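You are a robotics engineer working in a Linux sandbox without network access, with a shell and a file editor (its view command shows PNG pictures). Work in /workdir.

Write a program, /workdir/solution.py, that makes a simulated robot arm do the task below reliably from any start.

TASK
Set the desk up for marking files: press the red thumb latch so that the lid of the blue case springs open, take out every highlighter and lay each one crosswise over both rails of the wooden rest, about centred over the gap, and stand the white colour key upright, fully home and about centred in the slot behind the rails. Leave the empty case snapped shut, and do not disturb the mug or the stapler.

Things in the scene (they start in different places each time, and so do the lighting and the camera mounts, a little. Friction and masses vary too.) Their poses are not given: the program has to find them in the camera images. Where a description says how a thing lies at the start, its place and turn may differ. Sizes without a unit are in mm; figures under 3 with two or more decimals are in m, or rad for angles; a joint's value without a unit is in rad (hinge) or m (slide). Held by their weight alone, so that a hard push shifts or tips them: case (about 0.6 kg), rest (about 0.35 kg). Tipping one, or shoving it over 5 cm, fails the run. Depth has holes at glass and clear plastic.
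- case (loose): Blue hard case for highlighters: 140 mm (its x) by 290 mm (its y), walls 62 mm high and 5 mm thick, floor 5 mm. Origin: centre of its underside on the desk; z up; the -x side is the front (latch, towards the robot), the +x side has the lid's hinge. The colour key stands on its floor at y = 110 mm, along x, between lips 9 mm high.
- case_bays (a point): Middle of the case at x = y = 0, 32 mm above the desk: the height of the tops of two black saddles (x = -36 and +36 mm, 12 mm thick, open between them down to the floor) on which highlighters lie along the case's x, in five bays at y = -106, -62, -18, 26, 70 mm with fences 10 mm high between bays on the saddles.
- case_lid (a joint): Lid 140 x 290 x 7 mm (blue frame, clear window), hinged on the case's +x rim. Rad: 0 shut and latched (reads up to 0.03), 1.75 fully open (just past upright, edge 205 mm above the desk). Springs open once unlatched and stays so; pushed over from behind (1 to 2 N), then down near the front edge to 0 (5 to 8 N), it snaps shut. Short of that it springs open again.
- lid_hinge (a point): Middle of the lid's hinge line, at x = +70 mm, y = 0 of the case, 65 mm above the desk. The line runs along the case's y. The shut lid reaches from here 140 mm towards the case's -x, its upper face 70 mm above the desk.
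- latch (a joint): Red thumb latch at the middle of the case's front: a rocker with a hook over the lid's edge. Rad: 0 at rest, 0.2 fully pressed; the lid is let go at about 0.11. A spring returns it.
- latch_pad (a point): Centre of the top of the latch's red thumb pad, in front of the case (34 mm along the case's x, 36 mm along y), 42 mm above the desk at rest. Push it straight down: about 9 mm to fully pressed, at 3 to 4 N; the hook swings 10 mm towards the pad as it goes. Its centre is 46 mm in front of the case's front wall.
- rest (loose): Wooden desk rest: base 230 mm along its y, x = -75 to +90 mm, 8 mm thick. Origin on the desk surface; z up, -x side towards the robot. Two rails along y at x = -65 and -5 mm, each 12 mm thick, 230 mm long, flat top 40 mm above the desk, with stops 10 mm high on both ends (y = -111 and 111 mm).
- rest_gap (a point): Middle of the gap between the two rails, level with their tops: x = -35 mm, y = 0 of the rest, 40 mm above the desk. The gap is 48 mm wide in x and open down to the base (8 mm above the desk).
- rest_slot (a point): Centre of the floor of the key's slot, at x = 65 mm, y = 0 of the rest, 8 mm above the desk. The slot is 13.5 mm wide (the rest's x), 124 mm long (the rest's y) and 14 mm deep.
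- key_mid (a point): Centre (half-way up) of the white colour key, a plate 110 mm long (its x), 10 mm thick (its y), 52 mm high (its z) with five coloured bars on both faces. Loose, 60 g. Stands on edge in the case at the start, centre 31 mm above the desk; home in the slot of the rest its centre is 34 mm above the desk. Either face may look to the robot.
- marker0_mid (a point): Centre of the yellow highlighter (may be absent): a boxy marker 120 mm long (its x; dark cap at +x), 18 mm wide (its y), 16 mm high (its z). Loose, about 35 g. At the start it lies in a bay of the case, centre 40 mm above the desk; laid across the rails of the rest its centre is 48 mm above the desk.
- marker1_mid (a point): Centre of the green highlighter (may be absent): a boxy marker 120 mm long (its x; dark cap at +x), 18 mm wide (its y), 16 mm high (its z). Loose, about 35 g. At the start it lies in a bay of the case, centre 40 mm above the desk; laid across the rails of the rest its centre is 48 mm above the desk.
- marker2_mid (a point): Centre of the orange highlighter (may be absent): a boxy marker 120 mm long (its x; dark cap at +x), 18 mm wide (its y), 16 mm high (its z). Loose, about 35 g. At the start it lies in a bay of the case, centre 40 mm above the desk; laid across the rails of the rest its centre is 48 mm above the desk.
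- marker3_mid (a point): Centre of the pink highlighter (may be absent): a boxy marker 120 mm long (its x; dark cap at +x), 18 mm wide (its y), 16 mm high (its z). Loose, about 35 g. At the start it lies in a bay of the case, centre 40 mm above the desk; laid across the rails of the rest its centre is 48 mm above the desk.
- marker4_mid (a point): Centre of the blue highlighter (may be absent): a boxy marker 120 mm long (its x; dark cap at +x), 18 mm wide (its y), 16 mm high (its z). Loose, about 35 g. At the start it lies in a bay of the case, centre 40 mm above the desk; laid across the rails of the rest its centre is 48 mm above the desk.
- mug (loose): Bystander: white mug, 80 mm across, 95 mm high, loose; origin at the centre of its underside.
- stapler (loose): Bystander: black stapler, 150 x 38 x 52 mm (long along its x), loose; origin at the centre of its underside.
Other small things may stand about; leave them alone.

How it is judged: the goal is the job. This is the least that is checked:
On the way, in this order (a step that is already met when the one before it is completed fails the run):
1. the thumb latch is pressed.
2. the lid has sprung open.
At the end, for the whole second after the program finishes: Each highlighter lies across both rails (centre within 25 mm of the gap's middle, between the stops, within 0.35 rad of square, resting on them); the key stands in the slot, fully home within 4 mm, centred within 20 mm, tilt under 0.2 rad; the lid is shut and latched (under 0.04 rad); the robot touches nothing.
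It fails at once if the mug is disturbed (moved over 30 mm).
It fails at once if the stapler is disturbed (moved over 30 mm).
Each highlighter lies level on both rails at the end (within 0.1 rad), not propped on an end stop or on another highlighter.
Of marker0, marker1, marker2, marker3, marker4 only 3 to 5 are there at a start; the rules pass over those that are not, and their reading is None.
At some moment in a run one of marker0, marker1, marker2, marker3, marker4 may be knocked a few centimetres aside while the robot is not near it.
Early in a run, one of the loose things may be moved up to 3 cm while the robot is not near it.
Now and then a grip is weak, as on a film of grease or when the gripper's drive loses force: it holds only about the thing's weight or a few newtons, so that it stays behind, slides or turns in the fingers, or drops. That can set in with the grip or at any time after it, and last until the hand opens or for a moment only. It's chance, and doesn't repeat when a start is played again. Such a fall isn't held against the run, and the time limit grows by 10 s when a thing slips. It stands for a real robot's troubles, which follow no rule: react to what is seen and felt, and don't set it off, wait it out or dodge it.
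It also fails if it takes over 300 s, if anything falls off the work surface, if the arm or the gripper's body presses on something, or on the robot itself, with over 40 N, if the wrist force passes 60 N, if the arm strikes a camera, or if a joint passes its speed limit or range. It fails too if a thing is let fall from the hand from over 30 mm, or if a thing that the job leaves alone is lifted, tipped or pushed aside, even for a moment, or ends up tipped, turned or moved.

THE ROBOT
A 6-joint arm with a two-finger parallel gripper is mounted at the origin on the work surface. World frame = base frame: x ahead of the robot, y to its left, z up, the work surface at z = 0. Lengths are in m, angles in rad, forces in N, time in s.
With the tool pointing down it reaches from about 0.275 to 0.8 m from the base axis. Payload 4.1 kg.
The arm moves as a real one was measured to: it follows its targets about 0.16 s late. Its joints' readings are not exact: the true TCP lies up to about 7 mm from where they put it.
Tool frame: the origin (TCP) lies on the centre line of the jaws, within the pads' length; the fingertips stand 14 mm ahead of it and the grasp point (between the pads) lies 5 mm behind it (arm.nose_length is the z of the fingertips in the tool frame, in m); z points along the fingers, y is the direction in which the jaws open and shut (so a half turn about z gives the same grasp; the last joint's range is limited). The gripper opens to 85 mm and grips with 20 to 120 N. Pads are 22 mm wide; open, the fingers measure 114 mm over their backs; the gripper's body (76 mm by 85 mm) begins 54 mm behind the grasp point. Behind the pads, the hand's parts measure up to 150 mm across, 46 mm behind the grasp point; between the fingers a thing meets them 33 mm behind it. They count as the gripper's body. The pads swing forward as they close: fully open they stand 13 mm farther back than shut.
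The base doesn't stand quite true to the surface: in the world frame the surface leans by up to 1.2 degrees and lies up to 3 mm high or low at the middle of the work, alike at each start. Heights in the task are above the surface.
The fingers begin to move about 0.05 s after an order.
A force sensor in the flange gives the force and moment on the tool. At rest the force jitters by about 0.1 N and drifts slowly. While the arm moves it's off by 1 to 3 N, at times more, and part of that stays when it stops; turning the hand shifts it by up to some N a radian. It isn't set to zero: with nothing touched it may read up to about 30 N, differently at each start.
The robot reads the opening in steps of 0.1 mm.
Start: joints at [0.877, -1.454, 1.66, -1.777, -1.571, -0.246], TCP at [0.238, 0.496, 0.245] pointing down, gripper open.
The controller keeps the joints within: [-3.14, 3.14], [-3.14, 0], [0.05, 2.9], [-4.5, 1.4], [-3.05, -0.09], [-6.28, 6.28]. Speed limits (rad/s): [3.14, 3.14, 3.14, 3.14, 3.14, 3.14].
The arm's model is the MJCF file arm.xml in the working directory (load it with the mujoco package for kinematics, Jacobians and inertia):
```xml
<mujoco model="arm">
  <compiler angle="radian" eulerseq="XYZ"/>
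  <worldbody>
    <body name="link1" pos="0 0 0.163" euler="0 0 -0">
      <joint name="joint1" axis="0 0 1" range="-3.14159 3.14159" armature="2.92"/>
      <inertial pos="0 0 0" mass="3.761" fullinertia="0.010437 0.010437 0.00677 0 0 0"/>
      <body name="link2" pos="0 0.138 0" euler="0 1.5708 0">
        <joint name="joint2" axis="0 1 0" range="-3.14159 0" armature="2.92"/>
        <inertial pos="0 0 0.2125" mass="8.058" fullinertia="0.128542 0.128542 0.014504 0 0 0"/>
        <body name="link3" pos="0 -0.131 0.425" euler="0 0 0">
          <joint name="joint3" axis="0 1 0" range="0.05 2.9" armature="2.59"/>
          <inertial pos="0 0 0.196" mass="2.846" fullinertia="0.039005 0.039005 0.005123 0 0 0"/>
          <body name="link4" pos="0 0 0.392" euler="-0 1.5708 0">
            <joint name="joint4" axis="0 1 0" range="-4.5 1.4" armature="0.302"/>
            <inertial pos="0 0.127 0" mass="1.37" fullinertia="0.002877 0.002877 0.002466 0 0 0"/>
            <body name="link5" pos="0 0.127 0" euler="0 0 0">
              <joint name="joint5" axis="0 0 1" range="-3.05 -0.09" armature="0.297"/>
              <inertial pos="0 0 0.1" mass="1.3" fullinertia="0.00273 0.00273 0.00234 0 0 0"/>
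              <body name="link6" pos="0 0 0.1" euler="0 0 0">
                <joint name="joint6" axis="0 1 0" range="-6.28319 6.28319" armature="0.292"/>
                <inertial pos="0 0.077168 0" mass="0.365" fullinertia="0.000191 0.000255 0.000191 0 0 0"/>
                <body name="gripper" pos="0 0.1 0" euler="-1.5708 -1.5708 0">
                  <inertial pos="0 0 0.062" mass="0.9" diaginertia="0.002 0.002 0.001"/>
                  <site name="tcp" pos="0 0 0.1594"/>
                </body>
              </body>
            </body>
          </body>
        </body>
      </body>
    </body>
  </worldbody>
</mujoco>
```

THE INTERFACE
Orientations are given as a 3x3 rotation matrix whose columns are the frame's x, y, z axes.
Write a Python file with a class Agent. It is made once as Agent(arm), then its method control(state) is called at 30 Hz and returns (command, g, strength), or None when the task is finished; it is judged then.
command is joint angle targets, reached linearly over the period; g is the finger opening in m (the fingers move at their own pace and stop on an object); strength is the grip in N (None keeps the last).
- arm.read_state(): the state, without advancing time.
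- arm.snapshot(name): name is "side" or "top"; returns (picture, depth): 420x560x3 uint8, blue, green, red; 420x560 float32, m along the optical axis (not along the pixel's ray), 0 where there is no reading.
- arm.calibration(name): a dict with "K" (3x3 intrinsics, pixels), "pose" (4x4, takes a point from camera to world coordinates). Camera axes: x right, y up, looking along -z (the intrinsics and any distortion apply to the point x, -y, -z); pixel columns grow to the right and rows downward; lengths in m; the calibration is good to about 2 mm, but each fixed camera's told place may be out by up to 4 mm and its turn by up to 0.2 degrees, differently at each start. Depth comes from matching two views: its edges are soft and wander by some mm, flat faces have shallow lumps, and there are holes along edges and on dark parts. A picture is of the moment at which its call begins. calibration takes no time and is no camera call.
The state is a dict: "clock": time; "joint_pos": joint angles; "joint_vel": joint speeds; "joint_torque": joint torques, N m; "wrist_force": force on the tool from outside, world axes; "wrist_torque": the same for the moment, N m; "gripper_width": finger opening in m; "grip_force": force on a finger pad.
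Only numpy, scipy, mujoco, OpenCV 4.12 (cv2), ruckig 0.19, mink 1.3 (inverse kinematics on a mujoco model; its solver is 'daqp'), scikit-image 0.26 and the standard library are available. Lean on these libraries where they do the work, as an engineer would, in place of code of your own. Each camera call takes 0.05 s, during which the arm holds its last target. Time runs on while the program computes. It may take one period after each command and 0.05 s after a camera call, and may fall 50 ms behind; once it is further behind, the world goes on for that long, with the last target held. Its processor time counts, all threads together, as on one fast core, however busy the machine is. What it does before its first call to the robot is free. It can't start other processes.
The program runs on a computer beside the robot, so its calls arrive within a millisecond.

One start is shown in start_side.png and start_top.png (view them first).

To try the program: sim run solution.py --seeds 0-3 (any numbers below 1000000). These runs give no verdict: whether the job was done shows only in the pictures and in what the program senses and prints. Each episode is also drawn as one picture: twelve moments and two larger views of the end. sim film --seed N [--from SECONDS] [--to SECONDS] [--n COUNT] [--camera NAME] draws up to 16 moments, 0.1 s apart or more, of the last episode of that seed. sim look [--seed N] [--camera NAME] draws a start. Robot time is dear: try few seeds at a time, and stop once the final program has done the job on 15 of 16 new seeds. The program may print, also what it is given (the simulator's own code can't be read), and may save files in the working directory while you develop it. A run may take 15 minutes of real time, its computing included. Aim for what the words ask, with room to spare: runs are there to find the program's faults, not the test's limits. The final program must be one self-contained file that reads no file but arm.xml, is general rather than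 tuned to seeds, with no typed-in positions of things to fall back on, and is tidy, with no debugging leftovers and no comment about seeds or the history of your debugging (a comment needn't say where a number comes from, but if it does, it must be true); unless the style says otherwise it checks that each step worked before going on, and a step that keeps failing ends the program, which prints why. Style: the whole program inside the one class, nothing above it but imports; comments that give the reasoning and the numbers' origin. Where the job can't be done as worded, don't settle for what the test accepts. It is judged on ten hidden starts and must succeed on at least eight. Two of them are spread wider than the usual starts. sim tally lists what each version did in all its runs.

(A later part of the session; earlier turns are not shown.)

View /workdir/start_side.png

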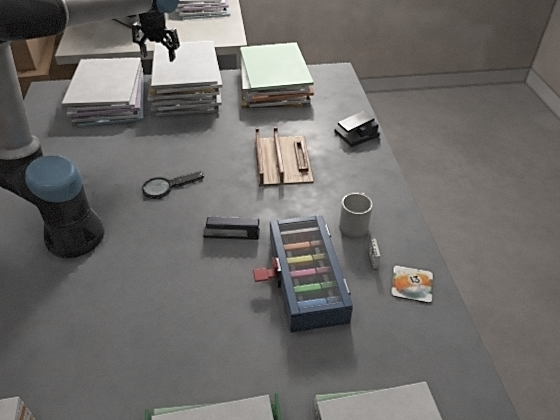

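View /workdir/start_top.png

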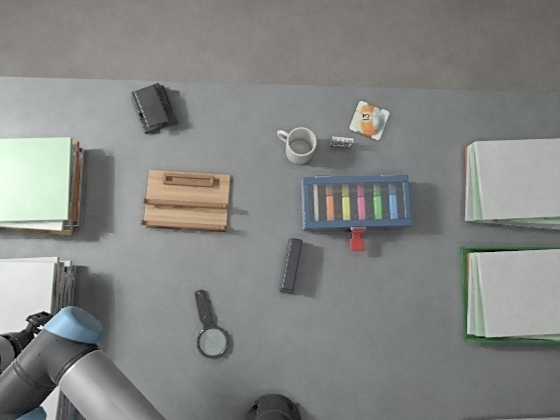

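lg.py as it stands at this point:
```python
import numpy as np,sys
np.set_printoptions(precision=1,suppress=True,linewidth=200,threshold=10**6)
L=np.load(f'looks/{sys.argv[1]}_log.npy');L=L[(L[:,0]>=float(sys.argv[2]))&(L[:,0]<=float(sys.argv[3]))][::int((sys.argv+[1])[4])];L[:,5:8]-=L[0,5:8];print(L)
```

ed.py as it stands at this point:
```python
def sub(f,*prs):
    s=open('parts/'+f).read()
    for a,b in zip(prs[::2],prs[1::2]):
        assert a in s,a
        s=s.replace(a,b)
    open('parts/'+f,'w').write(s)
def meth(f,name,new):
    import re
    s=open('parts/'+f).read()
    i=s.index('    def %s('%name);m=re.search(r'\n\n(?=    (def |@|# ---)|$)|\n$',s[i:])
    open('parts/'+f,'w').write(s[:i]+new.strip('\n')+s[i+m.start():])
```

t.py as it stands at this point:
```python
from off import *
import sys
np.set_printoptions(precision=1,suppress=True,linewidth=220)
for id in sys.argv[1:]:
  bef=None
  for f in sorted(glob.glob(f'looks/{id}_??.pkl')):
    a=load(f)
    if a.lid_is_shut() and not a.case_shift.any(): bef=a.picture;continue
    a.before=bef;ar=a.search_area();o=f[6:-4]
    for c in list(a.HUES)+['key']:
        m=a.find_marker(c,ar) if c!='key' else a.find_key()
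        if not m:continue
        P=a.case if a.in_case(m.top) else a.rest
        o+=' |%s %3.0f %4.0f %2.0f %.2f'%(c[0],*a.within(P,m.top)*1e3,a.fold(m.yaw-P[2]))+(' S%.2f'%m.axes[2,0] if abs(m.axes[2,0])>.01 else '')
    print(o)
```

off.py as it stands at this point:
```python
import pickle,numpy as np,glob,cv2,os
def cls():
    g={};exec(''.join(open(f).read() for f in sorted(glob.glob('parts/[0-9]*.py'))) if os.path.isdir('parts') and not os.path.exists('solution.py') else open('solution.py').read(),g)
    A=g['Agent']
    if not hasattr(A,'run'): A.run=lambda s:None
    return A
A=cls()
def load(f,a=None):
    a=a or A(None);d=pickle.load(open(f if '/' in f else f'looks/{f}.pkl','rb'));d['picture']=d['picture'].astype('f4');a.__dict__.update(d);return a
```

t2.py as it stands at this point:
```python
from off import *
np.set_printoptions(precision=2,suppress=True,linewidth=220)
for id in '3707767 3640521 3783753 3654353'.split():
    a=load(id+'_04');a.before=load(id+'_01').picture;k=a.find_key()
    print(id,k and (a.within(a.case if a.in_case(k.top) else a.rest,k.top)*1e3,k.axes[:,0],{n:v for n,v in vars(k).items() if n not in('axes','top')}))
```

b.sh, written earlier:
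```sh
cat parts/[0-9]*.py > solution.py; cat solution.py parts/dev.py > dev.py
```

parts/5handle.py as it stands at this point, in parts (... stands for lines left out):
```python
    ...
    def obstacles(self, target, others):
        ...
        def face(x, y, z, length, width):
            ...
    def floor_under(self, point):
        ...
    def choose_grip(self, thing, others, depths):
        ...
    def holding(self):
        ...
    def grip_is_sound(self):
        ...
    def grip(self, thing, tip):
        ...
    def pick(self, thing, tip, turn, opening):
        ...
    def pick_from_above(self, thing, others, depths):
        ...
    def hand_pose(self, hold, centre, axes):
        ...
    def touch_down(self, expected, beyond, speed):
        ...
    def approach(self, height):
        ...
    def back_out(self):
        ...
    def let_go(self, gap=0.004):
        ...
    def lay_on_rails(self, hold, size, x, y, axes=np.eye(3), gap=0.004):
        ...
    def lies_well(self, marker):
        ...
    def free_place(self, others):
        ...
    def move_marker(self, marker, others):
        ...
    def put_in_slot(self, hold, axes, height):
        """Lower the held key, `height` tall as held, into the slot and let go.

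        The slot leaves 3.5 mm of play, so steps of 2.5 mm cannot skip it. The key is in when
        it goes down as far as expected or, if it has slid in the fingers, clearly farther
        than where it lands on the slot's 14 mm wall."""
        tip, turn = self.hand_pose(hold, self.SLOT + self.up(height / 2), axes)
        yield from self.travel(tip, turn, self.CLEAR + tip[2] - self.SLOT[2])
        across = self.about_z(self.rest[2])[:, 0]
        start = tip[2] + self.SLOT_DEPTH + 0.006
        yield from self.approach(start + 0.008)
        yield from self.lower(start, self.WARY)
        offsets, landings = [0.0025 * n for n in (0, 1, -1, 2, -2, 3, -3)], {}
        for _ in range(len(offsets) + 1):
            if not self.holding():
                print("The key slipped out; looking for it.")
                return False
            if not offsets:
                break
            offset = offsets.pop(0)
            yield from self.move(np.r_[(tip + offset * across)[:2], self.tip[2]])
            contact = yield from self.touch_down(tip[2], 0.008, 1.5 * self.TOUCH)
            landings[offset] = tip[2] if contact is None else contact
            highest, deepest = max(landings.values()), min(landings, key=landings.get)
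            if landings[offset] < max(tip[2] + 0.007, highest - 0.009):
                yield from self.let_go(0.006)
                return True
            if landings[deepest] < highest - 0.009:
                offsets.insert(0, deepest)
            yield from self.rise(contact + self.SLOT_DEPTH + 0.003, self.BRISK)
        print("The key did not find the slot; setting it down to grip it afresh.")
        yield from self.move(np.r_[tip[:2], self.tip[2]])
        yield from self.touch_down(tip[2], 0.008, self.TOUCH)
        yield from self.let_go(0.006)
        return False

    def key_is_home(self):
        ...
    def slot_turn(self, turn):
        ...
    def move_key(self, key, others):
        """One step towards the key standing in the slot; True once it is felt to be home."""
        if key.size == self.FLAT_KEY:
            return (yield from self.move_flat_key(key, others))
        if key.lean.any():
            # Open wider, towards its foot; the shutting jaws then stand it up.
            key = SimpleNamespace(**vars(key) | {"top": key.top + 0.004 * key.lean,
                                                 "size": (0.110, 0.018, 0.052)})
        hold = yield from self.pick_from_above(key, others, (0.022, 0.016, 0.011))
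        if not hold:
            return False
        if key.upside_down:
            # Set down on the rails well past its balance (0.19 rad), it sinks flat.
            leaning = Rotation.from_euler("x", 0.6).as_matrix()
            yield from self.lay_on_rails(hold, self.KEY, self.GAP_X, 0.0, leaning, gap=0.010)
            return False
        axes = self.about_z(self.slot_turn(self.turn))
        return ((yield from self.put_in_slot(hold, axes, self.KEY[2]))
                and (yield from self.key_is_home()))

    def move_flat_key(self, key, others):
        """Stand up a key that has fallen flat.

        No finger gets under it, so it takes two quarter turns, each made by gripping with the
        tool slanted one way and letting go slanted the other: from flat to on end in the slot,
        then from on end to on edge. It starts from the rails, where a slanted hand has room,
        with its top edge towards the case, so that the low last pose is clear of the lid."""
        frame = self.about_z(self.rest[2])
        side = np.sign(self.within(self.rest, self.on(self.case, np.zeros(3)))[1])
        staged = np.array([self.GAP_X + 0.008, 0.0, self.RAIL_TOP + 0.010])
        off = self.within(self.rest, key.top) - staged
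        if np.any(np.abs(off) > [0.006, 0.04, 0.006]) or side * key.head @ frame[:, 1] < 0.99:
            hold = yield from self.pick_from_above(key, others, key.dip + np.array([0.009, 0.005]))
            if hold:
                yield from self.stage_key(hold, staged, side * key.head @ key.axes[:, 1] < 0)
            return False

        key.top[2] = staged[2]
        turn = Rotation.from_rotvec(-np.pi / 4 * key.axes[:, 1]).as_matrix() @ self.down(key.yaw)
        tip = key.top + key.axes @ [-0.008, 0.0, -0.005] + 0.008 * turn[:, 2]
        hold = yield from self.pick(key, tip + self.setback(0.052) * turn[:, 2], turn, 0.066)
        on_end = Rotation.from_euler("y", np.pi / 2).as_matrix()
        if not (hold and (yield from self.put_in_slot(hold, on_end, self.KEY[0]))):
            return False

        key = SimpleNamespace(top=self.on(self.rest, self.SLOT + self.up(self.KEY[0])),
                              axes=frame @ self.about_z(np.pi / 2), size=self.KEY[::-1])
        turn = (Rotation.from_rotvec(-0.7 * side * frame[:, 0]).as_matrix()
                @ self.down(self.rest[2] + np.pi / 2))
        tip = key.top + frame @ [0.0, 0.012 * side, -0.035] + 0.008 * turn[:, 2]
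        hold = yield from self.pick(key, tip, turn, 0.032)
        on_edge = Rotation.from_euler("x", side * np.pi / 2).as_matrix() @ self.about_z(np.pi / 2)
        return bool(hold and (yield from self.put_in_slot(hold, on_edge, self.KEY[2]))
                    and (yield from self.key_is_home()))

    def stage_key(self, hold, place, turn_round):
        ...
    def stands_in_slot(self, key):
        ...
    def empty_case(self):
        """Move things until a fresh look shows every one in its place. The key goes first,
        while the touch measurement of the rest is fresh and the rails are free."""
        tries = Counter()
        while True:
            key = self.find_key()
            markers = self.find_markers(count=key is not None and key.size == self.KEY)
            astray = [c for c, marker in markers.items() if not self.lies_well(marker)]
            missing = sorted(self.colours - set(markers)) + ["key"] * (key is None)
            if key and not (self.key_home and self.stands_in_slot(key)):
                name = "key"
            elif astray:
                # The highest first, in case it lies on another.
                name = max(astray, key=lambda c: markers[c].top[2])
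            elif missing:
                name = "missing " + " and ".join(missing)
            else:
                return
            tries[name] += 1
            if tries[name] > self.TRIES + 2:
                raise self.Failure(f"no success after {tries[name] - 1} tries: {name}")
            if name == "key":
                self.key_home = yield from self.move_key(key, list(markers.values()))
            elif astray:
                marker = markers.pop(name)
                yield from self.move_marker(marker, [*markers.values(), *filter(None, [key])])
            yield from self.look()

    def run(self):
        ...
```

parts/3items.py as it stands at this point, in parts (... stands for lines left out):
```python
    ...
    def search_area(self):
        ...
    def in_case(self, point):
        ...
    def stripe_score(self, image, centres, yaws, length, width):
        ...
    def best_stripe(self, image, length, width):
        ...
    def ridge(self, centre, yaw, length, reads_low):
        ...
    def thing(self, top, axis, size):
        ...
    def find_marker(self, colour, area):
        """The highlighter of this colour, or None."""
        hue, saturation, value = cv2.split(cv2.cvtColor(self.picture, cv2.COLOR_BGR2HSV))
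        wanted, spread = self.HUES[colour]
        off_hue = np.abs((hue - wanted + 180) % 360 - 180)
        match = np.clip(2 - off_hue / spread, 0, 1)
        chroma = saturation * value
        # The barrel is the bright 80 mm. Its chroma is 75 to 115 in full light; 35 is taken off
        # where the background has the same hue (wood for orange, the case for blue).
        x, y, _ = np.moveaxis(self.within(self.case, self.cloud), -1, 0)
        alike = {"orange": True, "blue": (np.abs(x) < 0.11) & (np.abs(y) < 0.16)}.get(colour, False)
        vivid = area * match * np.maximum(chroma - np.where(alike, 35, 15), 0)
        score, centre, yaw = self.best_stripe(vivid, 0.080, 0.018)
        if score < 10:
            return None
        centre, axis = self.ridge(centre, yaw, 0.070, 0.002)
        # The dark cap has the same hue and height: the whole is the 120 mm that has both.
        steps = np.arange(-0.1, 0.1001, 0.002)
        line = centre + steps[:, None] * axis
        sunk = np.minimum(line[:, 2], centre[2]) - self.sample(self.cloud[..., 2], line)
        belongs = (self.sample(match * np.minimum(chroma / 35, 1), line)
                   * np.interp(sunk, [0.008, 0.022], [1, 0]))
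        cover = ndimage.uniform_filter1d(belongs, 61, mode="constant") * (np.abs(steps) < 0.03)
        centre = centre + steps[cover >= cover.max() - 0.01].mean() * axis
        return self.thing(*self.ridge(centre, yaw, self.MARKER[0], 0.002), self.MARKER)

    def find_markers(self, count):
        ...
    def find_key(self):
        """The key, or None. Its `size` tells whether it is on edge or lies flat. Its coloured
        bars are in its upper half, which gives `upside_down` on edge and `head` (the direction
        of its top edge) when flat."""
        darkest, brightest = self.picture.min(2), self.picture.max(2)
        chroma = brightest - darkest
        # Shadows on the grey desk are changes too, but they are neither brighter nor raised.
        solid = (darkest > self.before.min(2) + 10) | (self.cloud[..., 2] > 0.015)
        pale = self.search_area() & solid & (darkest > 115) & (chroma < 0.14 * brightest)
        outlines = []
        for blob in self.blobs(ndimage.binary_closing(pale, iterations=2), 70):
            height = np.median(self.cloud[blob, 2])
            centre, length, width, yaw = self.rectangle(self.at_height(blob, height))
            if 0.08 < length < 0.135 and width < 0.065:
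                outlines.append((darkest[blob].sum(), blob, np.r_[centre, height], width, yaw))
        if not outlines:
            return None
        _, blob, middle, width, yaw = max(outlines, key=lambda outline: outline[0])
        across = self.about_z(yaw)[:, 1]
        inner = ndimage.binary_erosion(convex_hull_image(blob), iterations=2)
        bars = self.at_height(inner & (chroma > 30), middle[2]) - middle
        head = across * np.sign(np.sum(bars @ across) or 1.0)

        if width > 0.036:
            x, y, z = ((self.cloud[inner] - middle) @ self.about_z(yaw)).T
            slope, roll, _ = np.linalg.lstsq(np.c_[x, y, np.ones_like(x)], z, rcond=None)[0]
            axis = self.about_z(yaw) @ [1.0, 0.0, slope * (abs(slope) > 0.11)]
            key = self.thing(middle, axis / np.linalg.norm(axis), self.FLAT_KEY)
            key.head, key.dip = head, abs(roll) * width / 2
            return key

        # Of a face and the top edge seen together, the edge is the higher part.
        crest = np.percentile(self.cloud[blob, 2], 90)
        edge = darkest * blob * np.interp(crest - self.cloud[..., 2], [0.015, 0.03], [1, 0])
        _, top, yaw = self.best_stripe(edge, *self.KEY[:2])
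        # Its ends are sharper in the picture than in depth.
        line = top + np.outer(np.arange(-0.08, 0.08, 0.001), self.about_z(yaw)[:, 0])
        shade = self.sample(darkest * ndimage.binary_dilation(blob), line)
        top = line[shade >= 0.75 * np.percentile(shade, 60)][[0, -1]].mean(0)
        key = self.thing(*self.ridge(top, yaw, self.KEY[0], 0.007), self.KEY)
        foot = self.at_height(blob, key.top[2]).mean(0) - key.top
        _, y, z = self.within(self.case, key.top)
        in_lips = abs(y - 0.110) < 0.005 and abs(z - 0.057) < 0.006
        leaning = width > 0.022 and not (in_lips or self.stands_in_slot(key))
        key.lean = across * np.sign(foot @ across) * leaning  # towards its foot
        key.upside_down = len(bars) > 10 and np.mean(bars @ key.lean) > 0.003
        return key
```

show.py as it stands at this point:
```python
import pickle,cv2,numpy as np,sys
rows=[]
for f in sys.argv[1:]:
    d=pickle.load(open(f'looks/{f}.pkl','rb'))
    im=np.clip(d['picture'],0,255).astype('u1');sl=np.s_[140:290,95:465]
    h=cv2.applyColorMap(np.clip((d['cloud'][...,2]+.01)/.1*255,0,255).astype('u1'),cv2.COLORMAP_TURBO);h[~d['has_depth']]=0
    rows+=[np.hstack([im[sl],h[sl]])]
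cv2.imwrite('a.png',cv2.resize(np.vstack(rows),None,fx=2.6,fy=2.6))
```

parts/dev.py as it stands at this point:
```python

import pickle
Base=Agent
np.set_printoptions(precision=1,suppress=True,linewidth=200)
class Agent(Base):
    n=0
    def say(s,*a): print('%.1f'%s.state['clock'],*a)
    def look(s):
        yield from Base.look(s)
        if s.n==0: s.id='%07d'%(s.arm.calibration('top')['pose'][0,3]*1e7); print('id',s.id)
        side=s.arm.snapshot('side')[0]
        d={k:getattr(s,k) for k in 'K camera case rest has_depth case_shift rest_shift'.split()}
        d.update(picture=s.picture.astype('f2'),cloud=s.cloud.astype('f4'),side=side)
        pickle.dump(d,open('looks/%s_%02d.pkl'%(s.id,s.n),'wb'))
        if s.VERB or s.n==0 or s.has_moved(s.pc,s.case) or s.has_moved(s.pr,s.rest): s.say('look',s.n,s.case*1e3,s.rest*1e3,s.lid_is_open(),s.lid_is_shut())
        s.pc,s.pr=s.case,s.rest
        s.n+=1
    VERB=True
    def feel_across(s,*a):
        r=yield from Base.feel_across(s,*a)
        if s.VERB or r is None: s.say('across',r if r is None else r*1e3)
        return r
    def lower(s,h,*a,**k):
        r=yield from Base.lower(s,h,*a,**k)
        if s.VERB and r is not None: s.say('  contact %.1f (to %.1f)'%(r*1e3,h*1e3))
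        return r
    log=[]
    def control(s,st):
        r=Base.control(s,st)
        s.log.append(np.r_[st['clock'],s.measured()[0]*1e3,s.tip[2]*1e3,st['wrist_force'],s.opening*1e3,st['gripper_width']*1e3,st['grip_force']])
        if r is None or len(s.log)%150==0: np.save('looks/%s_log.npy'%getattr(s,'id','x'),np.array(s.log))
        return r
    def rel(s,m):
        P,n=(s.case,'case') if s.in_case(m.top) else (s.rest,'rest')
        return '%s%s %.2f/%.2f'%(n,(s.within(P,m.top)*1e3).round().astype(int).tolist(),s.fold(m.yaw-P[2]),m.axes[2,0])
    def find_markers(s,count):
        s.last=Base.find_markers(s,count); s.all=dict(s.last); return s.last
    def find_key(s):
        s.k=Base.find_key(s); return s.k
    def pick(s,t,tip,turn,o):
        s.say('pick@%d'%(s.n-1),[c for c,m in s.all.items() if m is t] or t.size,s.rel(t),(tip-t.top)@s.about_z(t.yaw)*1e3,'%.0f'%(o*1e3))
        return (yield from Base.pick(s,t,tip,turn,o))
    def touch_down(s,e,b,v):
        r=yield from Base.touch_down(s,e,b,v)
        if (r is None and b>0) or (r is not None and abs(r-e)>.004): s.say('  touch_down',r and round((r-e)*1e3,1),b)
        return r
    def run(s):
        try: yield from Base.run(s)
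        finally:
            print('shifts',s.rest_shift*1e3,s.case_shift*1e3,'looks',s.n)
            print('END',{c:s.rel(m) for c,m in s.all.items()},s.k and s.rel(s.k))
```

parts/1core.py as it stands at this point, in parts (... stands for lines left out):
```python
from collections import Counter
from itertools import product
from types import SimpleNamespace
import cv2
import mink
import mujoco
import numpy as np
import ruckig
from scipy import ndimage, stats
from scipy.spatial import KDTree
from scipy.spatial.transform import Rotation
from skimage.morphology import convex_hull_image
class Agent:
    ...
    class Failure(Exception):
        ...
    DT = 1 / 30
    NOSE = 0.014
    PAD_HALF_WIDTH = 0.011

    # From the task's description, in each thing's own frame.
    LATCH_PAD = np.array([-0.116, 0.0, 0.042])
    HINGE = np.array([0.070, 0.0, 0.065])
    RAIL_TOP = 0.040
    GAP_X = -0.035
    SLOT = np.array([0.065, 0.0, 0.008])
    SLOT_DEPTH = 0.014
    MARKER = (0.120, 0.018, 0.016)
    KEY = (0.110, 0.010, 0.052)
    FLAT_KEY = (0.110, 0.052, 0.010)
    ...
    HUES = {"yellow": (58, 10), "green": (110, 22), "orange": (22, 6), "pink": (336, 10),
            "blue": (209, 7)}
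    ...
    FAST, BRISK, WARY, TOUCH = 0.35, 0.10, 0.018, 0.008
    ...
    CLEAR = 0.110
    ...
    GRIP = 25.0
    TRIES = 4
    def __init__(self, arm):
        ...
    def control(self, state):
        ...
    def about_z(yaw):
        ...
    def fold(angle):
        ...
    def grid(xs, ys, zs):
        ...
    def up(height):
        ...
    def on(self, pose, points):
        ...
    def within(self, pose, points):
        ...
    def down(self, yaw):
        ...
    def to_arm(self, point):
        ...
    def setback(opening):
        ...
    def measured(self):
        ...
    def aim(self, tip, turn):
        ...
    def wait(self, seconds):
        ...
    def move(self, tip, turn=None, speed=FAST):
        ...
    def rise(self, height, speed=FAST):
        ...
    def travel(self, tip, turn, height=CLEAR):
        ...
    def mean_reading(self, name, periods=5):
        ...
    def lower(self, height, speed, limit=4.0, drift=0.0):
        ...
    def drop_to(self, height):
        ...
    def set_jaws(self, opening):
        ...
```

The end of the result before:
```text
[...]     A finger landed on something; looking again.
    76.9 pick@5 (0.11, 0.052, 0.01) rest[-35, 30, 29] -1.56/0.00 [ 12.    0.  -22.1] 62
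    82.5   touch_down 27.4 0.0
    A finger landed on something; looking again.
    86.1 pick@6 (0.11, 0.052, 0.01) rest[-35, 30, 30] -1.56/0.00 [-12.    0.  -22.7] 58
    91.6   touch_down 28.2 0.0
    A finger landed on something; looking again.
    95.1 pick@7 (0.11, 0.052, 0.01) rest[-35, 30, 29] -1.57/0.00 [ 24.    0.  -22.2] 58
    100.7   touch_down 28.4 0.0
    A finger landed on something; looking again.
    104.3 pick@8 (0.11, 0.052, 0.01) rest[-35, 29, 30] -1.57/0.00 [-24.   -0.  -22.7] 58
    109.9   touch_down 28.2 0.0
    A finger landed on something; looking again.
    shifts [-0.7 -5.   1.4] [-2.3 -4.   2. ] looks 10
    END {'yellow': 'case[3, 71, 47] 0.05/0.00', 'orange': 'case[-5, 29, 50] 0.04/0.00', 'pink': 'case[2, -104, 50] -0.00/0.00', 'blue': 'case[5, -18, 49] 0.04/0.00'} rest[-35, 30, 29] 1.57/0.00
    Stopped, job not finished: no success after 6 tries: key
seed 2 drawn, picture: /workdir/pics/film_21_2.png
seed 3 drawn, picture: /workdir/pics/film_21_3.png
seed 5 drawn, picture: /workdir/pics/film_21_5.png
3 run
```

```bash
cd /workdir; python lg.py 3783753 86.5 90 5; python - <<'E'
from ed import *
sub('5handle.py',"""        key = SimpleNamespace(top=self.on(self.rest, self.SLOT + self.up(self.KEY[0])),
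                              axes=frame @ self.about_z(np.pi / 2), size=self.KEY[::-1])
""","""        key.top = self.on(self.rest, self.SLOT + self.up(self.KEY[0]))
        key.axes, key.size = frame @ self.about_z(np.pi / 2), self.KEY[::-1]
""",
"""            key = SimpleNamespace(**vars(key) | {"top": key.top + 0.004 * key.lean,
                                                 "size": (0.110, 0.018, 0.052)})
""","""            key.top, key.size = key.top + 0.004 * key.lean, (0.110, 0.018, 0.052)
""",
"[self.GAP_X + 0.008, 0.0, self","[self.GAP_X + 0.008, 0.03 * side, self","[0.006, 0.04, 0.006]","[0.006, 0.015, 0.006]",
"""        yield from self.travel(tip, turn, self.CLEAR + tip[2] - self.SLOT[2])
""","""        # It is turned only over the slot: fallen lengthwise between the rails, it cannot be gripped.
        yield from self.travel(tip, self.turn, self.CLEAR + tip[2] - self.SLOT[2])
        yield from self.move(self.tip, turn)
""",
"""            if key and not (self.key_home and self.stands_in_slot(key)):
                name = "key"
""","""            if key and not (self.key_home and self.stands_in_slot(key)):
                # If a finger landed beside a fallen key, make room by taking a neighbour out.
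                distance = {c: np.linalg.norm(markers[c].top - key.top) for c in astray}
                crowded = (name == "key" and len(self.failed_grips) > landings
                           and key.size == self.FLAT_KEY and min(distance.values(), default=1) < 0.06)
                name = min(distance, key=distance.get) if crowded else "key"
""",
"        tries = Counter()\n","        tries, name, landings = Counter(), None, 0\n",
"            tries[name] += 1\n","            landings = len(self.failed_grips)\n            tries[name] += 1\n")
sub('3items.py',"_, top, yaw = self.best_stripe(edge, *self.KEY[:2])","top = self.best_stripe(edge, *self.KEY[:2])[1]")
E
sh b.sh; wc -l parts/*; python t.py 3567079 3931821 3707767 3545920| sed 's/.*|k/ k/' | tr '\n' ';'
cat dev.py parts/dropkey.py > dev2.py;sim run dev2.py --seeds 2,3,5
```

```text
[[ 86.5 502.5 179.2  38.4  38.    0.    0.    0.   66.   66.    0. ]
 [ 86.7 502.5 179.2  38.1  38.    0.1  -0.   -0.2   0.   66.    0. ]
 [ 86.8 502.6 179.1  38.1  38.    0.9  -0.6   4.7   0.   51.4  29.8]
 [ 87.  502.6 179.2  38.2  38.   -0.1  -0.2   1.1   0.   51.4  29.6]
 [ 87.2 502.5 179.2  38.1  38.    0.3   0.   -0.1   0.   51.9   3.7]
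 [ 87.3 502.5 179.2  38.1  38.    0.8  -0.2   0.1   0.   51.9   3.3]
 [ 87.5 502.5 179.2  38.1  38.    0.2  -0.   -0.    0.   51.9   3.3]
 [ 87.7 502.5 179.2  38.1  38.    0.1  -0.3  -0.    0.   51.9   3.3]
 [ 87.8 502.5 179.2  38.1  38.    0.1  -0.3  -0.    0.   51.9   3.3]
 [ 88.  502.5 179.2  38.   38.    0.1  -0.3  -0.2  66.   57.7   0. ]
 [ 88.2 502.5 179.2  38.   38.1   0.2   0.1  -0.   66.   66.    0. ]
 [ 88.3 502.1 179.2  38.3  44.3   0.6  -0.3  -0.4  66.   66.    0. ]
 [ 88.5 496.3 179.8  44.2  56.    1.    0.8  -0.7  66.   66.    0. ]
 [ 88.7 485.8 181.   54.9  62.7  -1.   -0.2  -0.4  66.   66.    0. ]
 [ 88.8 479.3 181.8  61.6  64.1   0.4  -0.2  -0.3  66.   66.    0. ]
 [ 89.  478.  181.8  65.1  85.8   0.6  -0.1  -1.1  66.   66.    0. ]
 [ 89.2 478.1 181.8  85.5 127.9   1.   -1.1  -2.1  66.   66.    0. ]
 [ 89.3 478.7 182.  123.5 156.4   1.   -0.5   0.1  66.   66.    0. ]
 [ 89.5 478.5 182.  151.8 160.    0.4  -0.4   1.2  66.   66.    0. ]
 [ 89.7 478.  181.9 159.1 160.   -0.   -0.5   0.1  66.   66.    0. ]
 [ 89.8 477.9 181.9 159.3 160.   -0.5   0.4  -0.8  66.   66.    0. ]]
  238 parts/1core.py
  153 parts/2see.py
  147 parts/3items.py
  125 parts/4touch.py
  358 parts/5handle.py
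   15 parts/blind.py
   51 parts/dev.py
   12 parts/dropkey.py
 1099 total
 k  -1  111 56 -0.00; k  -0  111 56 0.00; k  63    6 60 -1.50; k  62    5 60 -1.50; k  63    6 60 -1.51; k  62    5 60 -1.51; k  63    5 60 -1.51; k  63    5 60 -1.52; k  63    5 59 -1.52; k  63    5 59 -1.52; k  63    4 59 -1.53; k  63    1 60 -1.52; k  -1  109 57 0.00; k  -1  110 57 0.00; k  63    2 59 -1.53; k  62    3 61 -1.50; k  62    2 60 -1.53; k  62    2 61 -1.53; k  62    2 60 -1.54; k  62    2 59 -1.54; k  62    2 61 -1.54; k  -2  109 60 0.05; k  -2  109 59 0.05; k  -2  109 69 0.04; k   2  110 55 -0.00; k   1  110 57 -0.00; k  63    2 59 -1.52; k  62    2 60 -1.53; k  62    2 59 -1.53; k  62    3 60 -1.53; k  62    3 60 -1.53; k  62    3 59 -1.53; k  62    3 59 -1.53; k  62    3 59 -1.53; k  62    3 60 -1.53;seed 2: ran (112.63 s, 3.1 s of it while the program computed)
  peaks (forces smoothed over 0.04 s; joint_speed as a share of its limit): {'wrist_N': 11.8, 'joint_speed': 0.51}
  printed:
    id 3640521
    2.7 look 0 [ 496.2  320.8 -164.5] [ 513.6  -93.2 -179.4] False True
    48.4 pick@3 (0.11, 0.01, 0.052) case[0, 110, 59] -0.00/0.00 [  0.   0. -22.] 24
    56.0 INJECT 35
    The key slipped out; looking for it.
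    68.3 pick@4 (0.11, 0.01, 0.052) rest[-88, 180, 8] 0.03/0.00 [ 0.   0.  -4.8] 24
    The grip is weak or empty; looking again.
    76.9 pick@5 (0.11, 0.01, 0.052) rest[-88, 180, 8] 0.04/0.00 [ 0.  0. -5.] 24
    The grip is weak or empty; looking again.
    85.4 pick@6 (0.11, 0.01, 0.052) rest[-88, 181, 8] 0.03/0.00 [ 0.   0.  -5.1] 24
    The grip is weak or empty; looking again.
    93.9 pick@7 (0.11, 0.01, 0.052) rest[-88, 180, 8] 0.05/0.00 [ 0.   0.  -4.8] 24
    The grip is weak or empty; looking again.
    102.3 pick@8 (0.11, 0.01, 0.052) rest[-88, 180, 8] 0.04/0.00 [ 0.   0.  -4.7] 24
    The grip is weak or empty; looking again.
    shifts [-4.4 -3.7  1. ] [-1.8 -2.7  1.5] looks 10
    END {'yellow': 'case[2, 70, 47] -0.02/0.00', 'green': 'case[-3, 25, 53] 0.01/0.00', 'blue': 'case[-10, -17, 48] -0.00/0.00'} rest[-88, 181, 8] 0.03/0.00
    Stopped, job not finished: no success after 6 tries: key
seed 3: ran (198.8 s, 3.28 s of it while the program computed)
  peaks (forces smoothed over 0.04 s; joint_speed as a share of its limit): {'wrist_N': 11.45, 'joint_speed': 0.81}
  printed:
    id 3783753
    2.7 look 0 [ 526.1 -250.    32.3] [ 525.6  178.1 -134.4] False True
    49.1 pick@3 (0.11, 0.01, 0.052) case[2, 111, 55] 0.01/0.00 [  0.   0. -22.] 20
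    56.6 INJECT 48
    The key slipped out; looking for it.
    67.8 pick@4 (0.11, 0.052, 0.01) rest[-203, -27, 10] 0.48/0.00 [  0.    0.  -11.2] 66
    86.5 pick@5 (0.11, 0.052, 0.01) rest[-30, -32, 50] -0.04/0.00 [  0.5  -0.  -13.5] 66
    102.6 pick@5 (0.052, 0.01, 0.11) rest[65, 0, 118] -0.04/0.00 [  0.3  -6.8 -41.1] 32
    125.8 pick@6 ['blue'] case[-3, -57, 49] 0.01/0.00 [  0.    0.  -14.1] 32
    141.5 look 7 [ 526.1 -245.2   35.3] [ 526.5  178.4 -133.4] True False
    141.5 pick@7 ['orange'] case[-2, 71, 49] 0.00/0.00 [  0.    0.  -14.1] 32
    156.2 pick@8 ['yellow'] case[-4, -104, 48] 0.01/0.00 [  0.    0.  -14.1] 32
    The grip is weak or empty; looking again.
    166.3 pick@9 (0.11, 0.01, 0.052) rest[83, -673, 8] 0.11/0.00 [ 0.   0.  -4.9] 24
    The grip is weak or empty; looking again.
    176.7 pick@10 (0.11, 0.01, 0.052) rest[73, -676, 7] 0.11/0.00 [ 0.  0. -4.] 24
    The grip is weak or empty; looking again.
    186.9 pick@11 (0.11, 0.01, 0.052) rest[82, -674, 7] 0.11/0.00 [ 0.   0.  -4.5] 24
    The grip is weak or empty; looking again.
    shifts [ 0.3 -2.5  1.6] [-3.7 -1.4  1.9] looks 13
    END {'yellow': 'case[-3, -104, 49] 0.00/0.00', 'orange': 'rest[-32, 27, 54] 0.00/0.00', 'pink': 'case[3, 26, 49] -0.01/0.00', 'blue': 'rest[-33, 78, 57] -0.01/0.00'} rest[83, -674, 7] 0.11/0.00
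    Stopped, job not finished: no success after 6 tries: key
seed 5: ran (115.45 s, 1.33 s of it while the program computed)
  peaks (forces smoothed over 0.04 s; joint_speed as a share of its limit): {'wrist_N': 11.39, 'joint_speed': 0.69}
  printed:
    id 3654353
    2.7 look 0 [ 551.8 -235.3  -87.4] [ 595.8  230.  -187.5] False True
    49.5 pick@3 (0.11, 0.01, 0.052) case[-2, 110, 56] -0.01/0.00 [  0.   0. -22.] 24
    57.6 INJECT 62
    The key slipped out; looking for it.
    69.2 pick@4 (0.11, 0.052, 0.01) rest[-35, 38, 48] 0.16/0.00 [  0.    0.  -13.3] 66
    88.7 pick@5 (0.11, 0.052, 0.01) rest[-32, -31, 50] -0.00/0.00 [  0.5  -0.  -13.5] 66
    The grip is weak or empty; looking again.
    99.9 pick@6 (0.11, 0.052, 0.01) rest[-32, -31, 50] -0.00/0.00 [  0.5   0.  -13.5] 66
    shifts [-0.7 -5.   1.4] [-2. -4.  2.] looks 7
    END {'yellow': 'case[3, 70, 47] 0.04/0.00', 'orange': 'case[-5, 28, 49] 0.03/0.00', 'pink': 'case[3, -104, 50] 0.01/0.00', 'blue': 'case[4, -18, 48] 0.03/0.00'} rest[-32, -31, 50] -0.00/0.00
    Stopped, job not finished: the next move is beyond the arm's reach
seed 2 drawn, picture: /workdir/pics/film_24_2.png
seed 3 drawn, picture: /workdir/pics/film_24_3.png
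seed 5 drawn, picture: /workdir/pics/film_24_5.png
3 run
```

```bash
cd /workdir; sed -i 's/140:290,95:465/150:310,95:485/;s/fx=2.6,fy=2.6/fx=2.4,fy=2.4/' show.py; python show.py 3640521_04 3783753_01 3783753_09; python lg.py 3654353 111 116 6
```

View /workdir/a.png

```text
[[111.  650.1 214.8  83.9  83.9   0.    0.    0.    0.   51.4  30.3]
 [111.2 650.1 214.8  83.9  83.2  -0.1  -0.5  -0.4   0.   51.4  30.3]
 [111.4 650.1 214.8  82.8  80.8   0.4  -0.3  -0.3   0.   51.4  30.3]
 [111.6 650.1 214.8  80.5  78.4  -0.8  -0.9   0.4   0.   51.4  30.3]
 [111.8 650.1 214.8  78.1  76.   -0.1   0.2  -0.2   0.   51.4  30.3]
 [112.  650.1 214.8  75.7  73.6   0.1  -0.8  -0.1   0.   51.4  30.3]
 [112.2 650.1 214.8  73.3  71.2  -0.4  -1.1   0.    0.   51.4  30.3]
 [112.4 650.1 214.8  70.9  68.8  -0.4  -0.4  -0.3   0.   51.4  30.3]
 [112.6 650.1 214.8  68.5  66.4   0.5  -0.7   0.6   0.   51.4  30.3]
 [112.8 650.1 214.8  67.8  68.3  -0.   -0.8   1.3   0.   51.4  30.4]
 [113.  650.1 214.8  68.2  68.    0.3  -0.4   0.8   0.   51.4  30.3]
 [113.2 650.  214.8  67.7  68.3   0.2  -0.4   6.5   0.   51.4  30.8]
 [113.4 650.1 214.8  67.9  68.3   0.   -0.4   0.2  63.4  51.4  30.3]
 [113.6 650.1 214.8  68.3  68.3  -0.3  -0.5   0.9  63.4  63.3   0. ]
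 [113.8 650.1 214.8  68.3  69.2   0.2  -0.6   0.9  63.4  63.3   0. ]
 [114.  652.9 214.3  71.2  81.6   0.   -0.2  -0.8  63.4  63.3   0. ]]
```

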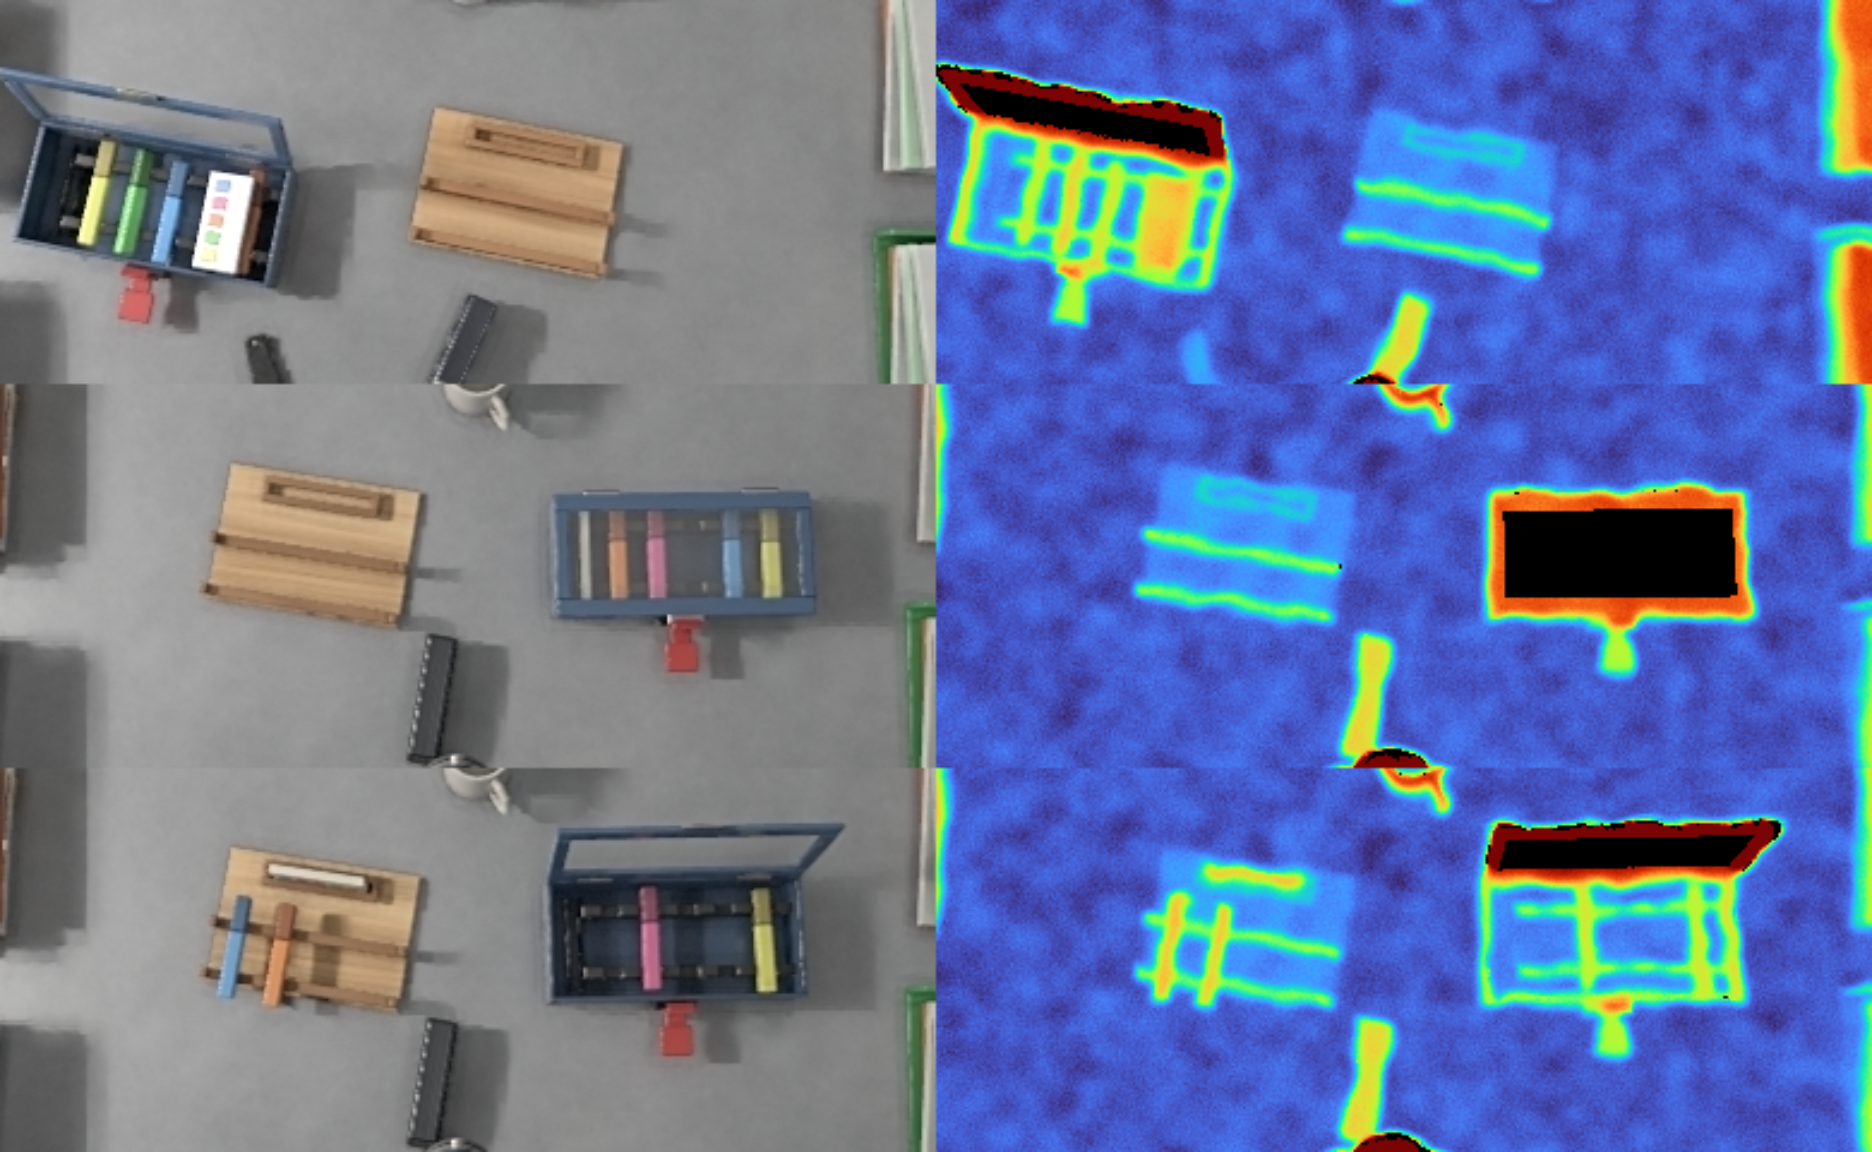

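```bash
cd /workdir; cat > t3.py <<'E'
from off import *
np.set_printoptions(precision=2,suppress=True,linewidth=220)
a=load('3640521_04');a.before=load('3640521_01').picture
o=a.rectangle
def r(p):x=o(p);print(len(p),p[0,2],x);return x
a.rectangle=r;a.find_key()
for f in '3640521_03 3783753_03 3654353_03 3707767_03 3931821_03 3545920_03'.split():
    a=load(f);P=a.on(a.case,a.grid(np.arange(-.05,.051,.0125),.11,.057));print(f,a.sample(a.picture.min(2),P).round(),1-a.sample(a.picture.min(2)/a.picture.max(2),P))
for f in '3783753_09 3931821_08 3545920_08 3567079_09'.split():
    a=load(f);P=a.on(a.rest,a.grid(.063,np.arange(-.05,.051,.0125)+.002,.06));print(f,a.sample(a.picture.min(2),P).round(),1-a.sample(a.picture.min(2)/a.picture.max(2),P))
E
python t3.py
```

```text
79 0.04071434214711189 (array([0.52, 0.47]), 0.13012785339355468, 0.011309839248657227, np.float64(-0.12884586406690524))
748 0.05212753266096115 (array([0.47, 0.25]), 0.1380264892578125, 0.055514152526855466, np.float64(-0.10410496438201466))
194 0.0004981356905773282 (array([0.46, 0.1 ]), 0.12585977172851562, 0.017414815902709962, np.float64(-0.15300273252474206))
3640521_03 [268. 259. 257. 255. 254. 258. 261. 263. 262.] [0.01 0.03 0.03 0.03 0.04 0.03 0.02 0.   0.  ]
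3783753_03 [194. 192. 194. 192. 191. 192. 193. 192. 192.] [0.03 0.06 0.05 0.05 0.06 0.06 0.06 0.04 0.03]
3654353_03 [208. 210. 212. 214. 214. 214. 216. 217. 221.] [0.03 0.03 0.03 0.03 0.04 0.03 0.02 0.01 0.01]
3707767_03 [240. 239. 240. 238. 237. 236. 238. 238. 239.] [0.04 0.04 0.02 0.03 0.04 0.04 0.04 0.03 0.03]
3931821_03 [226. 221. 223. 219. 220. 220. 221. 220. 220.] [0.03 0.03 0.02 0.03 0.03 0.03 0.03 0.02 0.02]
3545920_03 [210. 192. 193. 196. 199. 208. 213. 180. 160.] [0.03 0.05 0.05 0.05 0.05 0.04 0.03 0.03 0.04]
3783753_09 [194. 191. 194. 192. 194. 198. 198. 200. 190.] [0.12 0.12 0.11 0.12 0.13 0.12 0.11 0.1  0.17]
3931821_08 [190. 187. 189. 188. 190. 195. 195. 195. 192.] [0.08 0.08 0.06 0.07 0.08 0.06 0.06 0.04 0.09]
3545920_08 [211. 209. 210. 210. 211. 211. 209. 209. 206.] [0.1  0.08 0.08 0.08 0.08 0.08 0.08 0.08 0.11]
3567079_09 [196. 196. 198. 200. 199. 201. 204. 203. 202.] [0.13 0.12 0.1  0.1  0.11 0.11 0.1  0.09 0.11]
/workdir/t3.py:8: RuntimeWarning: invalid value encountered in divide
  a=load(f);P=a.on(a.case,a.grid(np.arange(-.05,.051,.0125),.11,.057));print(f,a.sample(a.picture.min(2),P).round(),1-a.sample(a.picture.min(2)/a.picture.max(2),P))
/workdir/t3.py:10: RuntimeWarning: invalid value encountered in divide
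  a=load(f);P=a.on(a.rest,a.grid(.063,np.arange(-.05,.051,.0125)+.002,.06));print(f,a.sample(a.picture.min(2),P).round(),1-a.sample(a.picture.min(2)/a.picture.max(2),P))
```

```bash
cd /workdir; python - <<'E'
from ed import *
s=open('parts/3items.py').read()
i=s.index('    def find_key(');j=s.index('        if width > 0.036:')
s=s[:i]+'''    def key_outline(self, whiteness, chroma):
        """The whitest patch that has the key's length and either stands high or shows the bars:
        its mask, its interior, its middle, width and yaw, and its bars' offsets. Or None.

        The key's whiteness is 165 to 260 in the pictures, the desk's 140 and the case's rim's
        up to about 125; the higher levels part it from what it touches."""
        # Shadows on the grey desk are changes too, but they are neither brighter nor raised.
        solid = (self.picture.min(2) > self.before.min(2) + 10) | (self.cloud[..., 2] > 0.015)
        area = self.search_area() & solid
        best = ((False, 0.0), None)
        for level in (115, 140, 165, 190):
            pale = ndimage.binary_closing(area & (whiteness > level), iterations=2)
            for blob in self.blobs(pale, 70):
                height = np.median(self.cloud[blob, 2])
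                centre, length, width, yaw = self.rectangle(self.at_height(blob, height))
                if not 0.085 < length < 0.128 or width > 0.065:
                    continue
                middle = np.r_[centre, height]
                inner = ndimage.binary_erosion(convex_hull_image(blob), iterations=2)
                bars = self.at_height(inner & (chroma > 30), height) - middle
                left_there = self.key_home and (
                    np.linalg.norm(centre - self.on(self.rest, self.SLOT)[:2]) < 0.02)
                rank = (left_there, np.sum(whiteness[blob] - 115))
                if (height > 0.03 or len(bars) > 40) and rank > best[0]:
                    best = (rank, (blob, inner, middle, width, yaw, bars))
        return best[1]

    def find_key(self):
        """The key, or None. Its `size` tells whether it is on edge or lies flat. Its coloured
        bars are in its upper half, which gives `upside_down` on edge and `head` (the direction
        of its top edge) when flat."""
        darkest = self.picture.min(2)
        chroma = self.picture.max(2) - darkest
        outline = self.key_outline(darkest - chroma, chroma)
        if outline is None:
            return None
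        blob, inner, middle, width, yaw, bars = outline
        across = self.about_z(yaw)[:, 1]

'''+s[j:]
open('parts/3items.py','w').write(s)
sub('3items.py',"            key.head, key.dip = head, abs(roll) * width / 2\n","""            key.head = across * np.copysign(1.0, np.sum(bars @ across))
            key.dip = abs(roll) * width / 2  # of its lower long edge below its middle
""",
"top = self.best_stripe(edge, *self.KEY[:2])[1]","""_, top, finer = self.best_stripe(edge, *self.KEY[:2])
        yaw = finer if abs(self.fold(finer - yaw)) < 0.1 else yaw""",
"""        return self.thing(*self.ridge(centre, yaw, self.MARKER[0], 0.002), self.MARKER)""",
"""        marker = self.thing(*self.ridge(centre, yaw, self.MARKER[0], 0.002), self.MARKER)
        # A lit side face can pull the stripe a few mm aside. In a bay the fences hold the
        # highlighter closer than that, and gripping it off centre would drag the case.
        _, y, z = self.within(self.case, marker.top)
        aside = min(y - self.BAYS, key=abs)
        if self.in_case(marker.top) and abs(aside) < 0.006 and abs(z - 0.048) < 0.004:
            marker.top -= (aside - np.clip(aside, -0.001, 0.001)) * self.about_z(self.case[2])[:, 1]
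        return marker""")
sub('1core.py',"    RAIL_TOP =","    BAYS = np.array([-0.106, -0.062, -0.018, 0.026, 0.070])\n    RAIL_TOP =")
sub('5handle.py',"self.GAP_X + 0.008, 0.03","self.GAP_X - 0.008, 0.03","from_rotvec(-np.pi / 4","from_rotvec(np.pi / 4","[-0.008, 0.0, -0.005]","[0.008, 0.0, -0.005]",'"y", np.pi / 2','"y", -np.pi / 2')
E
sh b.sh; python t2.py; python t.py 3567079 3931821 3707767 3545920 3783753| sed 's/.*|k/ k/' | tr '\n' ';'
cat dev.py parts/dropkey.py > dev2.py;sim run dev2.py --seeds 2,5
```

```text
3707767 (array([ -1.9 , 109.13,  68.54]), array([ 0.99, -0.16,  0.  ]), {'yaw': np.float64(-0.16089969389957523), 'size': (0.11, 0.01, 0.052), 'lean': array([-0., -0., -0.]), 'upside_down': False})
3640521 (array([ -5.75, -77.98,  52.7 ]), array([ 0.99, -0.15,  0.  ]), {'yaw': np.float64(-0.14555453674606245), 'size': (0.11, 0.052, 0.01), 'head': array([0.15, 0.99, 0.  ]), 'dip': np.float64(0.007410414348652663)})
3783753 (array([-202.61,  -27.08,   10.43]), array([0.94, 0.34, 0.  ]), {'yaw': np.float64(0.3437208195120496), 'size': (0.11, 0.052, 0.01), 'head': array([-0.34,  0.94,  0.  ]), 'dip': np.float64(0.00035223123506647377)})
3654353 (array([-33.73,  38.08,  48.53]), array([ 1.  , -0.04,  0.  ]), {'yaw': np.float64(-0.035701005993057144), 'size': (0.11, 0.052, 0.01), 'head': array([0.04, 1.  , 0.  ]), 'dip': np.float64(0.0009451108045100188)})
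 k  -1  111 56 -0.02; k  -0  111 56 -0.01; k  64    4 60 -1.54; k  63    4 61 -1.55; k  63    4 60 -1.55; k  63    4 60 -1.55; k  63    4 61 -1.55; k  63    4 60 -1.55; k  63    4 59 -1.55; k  63    4 60 -1.55; k  63    4 60 -1.55; k  64    1 60 -1.55; k  -1  110 57 -0.00; k  -1  110 57 -0.01; k  62    2 59 -1.54; k  62    2 61 -1.54; k  62    2 60 -1.54; k  61    2 60 -1.54; k  62    2 60 -1.54; k  62    2 59 -1.55; k  62    2 60 -1.53; k  -2  109 60 0.00; k  -2  109 59 -0.01; k  -2  109 69 0.04; k   2  110 55 0.01; k   1  110 57 0.01; k  63    4 60 -1.56; k  62    3 60 -1.56; k  62    4 60 -1.56; k  62    3 59 -1.56; k  62    3 60 -1.56; k  63    4 59 -1.56; k  62    3 59 -1.56; k  62    4 60 -1.56; k  62    4 60 -1.56; k   2  111 55 0.02; k   2  111 55 0.01; k -203  -27 10 0.48; k -28  -30 48 -0.01; k  64   -0 59 -1.56; k  64   -0 59 -1.56; k  64   -0 60 -1.56; k  64   -0 59 -1.56; k  64   -1 60 -1.56; k  64   -0 60 -1.56; k  64   -0 59 -1.56;seed 2: ran (216.89 s, 3.98 s of it while the program computed)
  peaks (forces smoothed over 0.04 s; joint_speed as a share of its limit): {'wrist_N': 25.94, 'joint_speed': 0.71}
  printed:
    id 3640521
    2.8 look 0 [ 496.2  320.8 -164.5] [ 513.6  -93.2 -179.4] False True
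    48.5 pick@3 (0.11, 0.01, 0.052) case[0, 109, 58] 0.01/0.00 [  0.   0. -22.] 24
    56.0 INJECT 35
    The key slipped out; looking for it.
    68.5 pick@4 (0.11, 0.052, 0.01) case[1, -57, 54] -0.30/0.00 [ 12.   -2.  -15.7] 58
    83.1   touch_down 7.9 0.008
    88.9 pick@5 (0.11, 0.052, 0.01) rest[-45, 31, 50] 0.04/0.00 [ -0.5   0.  -13.5] 66
    104.8 pick@5 (0.052, 0.01, 0.11) rest[65, 0, 118] 0.04/0.00 [  0.2   6.8 -41.1] 32
    127.8 pick@6 ['green'] case[-5, 24, 53] -0.00/0.00 [  0.    0.  -14.1] 32
    144.0 pick@7 ['blue'] case[-6, -17, 48] 0.01/0.00 [  0.    0.  -14.1] 32
    The grip is weak or empty; looking again.
    153.8 pick@8 ['blue'] case[-8, -18, 48] 0.02/0.00 [  0.    0.  -14.1] 32
    169.6 pick@9 ['orange'] case[1, -106, 48] -0.03/0.00 [  0.    0.  -14.1] 32
    185.0 pick@10 ['yellow'] case[2, 70, 47] -0.00/0.00 [  0.    0.  -14.1] 32
    Done: key home, 4 highlighters on the rails, case shut.
    shifts [-4.4 -3.7  1. ] [-2.  -2.8  1.6] looks 13
    END {'yellow': 'rest[-34, 81, 55] 0.03/0.00', 'green': 'rest[-33, -74, 57] -0.01/0.00', 'orange': 'rest[-32, 27, 55] 0.00/0.00', 'blue': 'rest[-31, -26, 54] -0.01/0.00'} rest[64, 0, 58] -1.54/0.00
seed 5: ran (98.56 s, 1.23 s of it while the program computed)
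  peaks (forces smoothed over 0.04 s; joint_speed as a share of its limit): {'wrist_N': 11.38, 'joint_speed': 0.6}
  printed:
    id 3654353
    2.8 look 0 [ 551.8 -235.3  -87.4] [ 595.8  230.  -187.5] False True
    49.5 pick@3 (0.11, 0.01, 0.052) case[-1, 110, 56] 0.01/0.00 [  0.   0. -22.] 24
    57.6 INJECT 62
    The key slipped out; looking for it.
    69.2 pick@4 (0.11, 0.052, 0.01) rest[14, 28, 42] 0.65/-0.24 [ 36.   -0.  -20.9] 66
    89.7 pick@5 (0.11, 0.052, 0.01) rest[-45, -30, 50] 0.02/0.00 [ -0.5   0.  -13.5] 66
    shifts [-0.7 -5.   1.4] [-2.3 -4.   2. ] looks 6
    END {'yellow': 'case[2, 70, 47] 0.04/0.00', 'orange': 'case[-5, 27, 49] 0.04/0.00', 'pink': 'case[2, -105, 51] 0.02/0.00', 'blue': 'case[3, -18, 48] 0.04/0.00'} rest[-45, -30, 50] 0.02/0.00
    Stopped, job not finished: the next move is beyond the arm's reach
seed 2 drawn, picture: /workdir/pics/film_26_2.png
seed 5 drawn, picture: /workdir/pics/film_26_5.png
2 run
```

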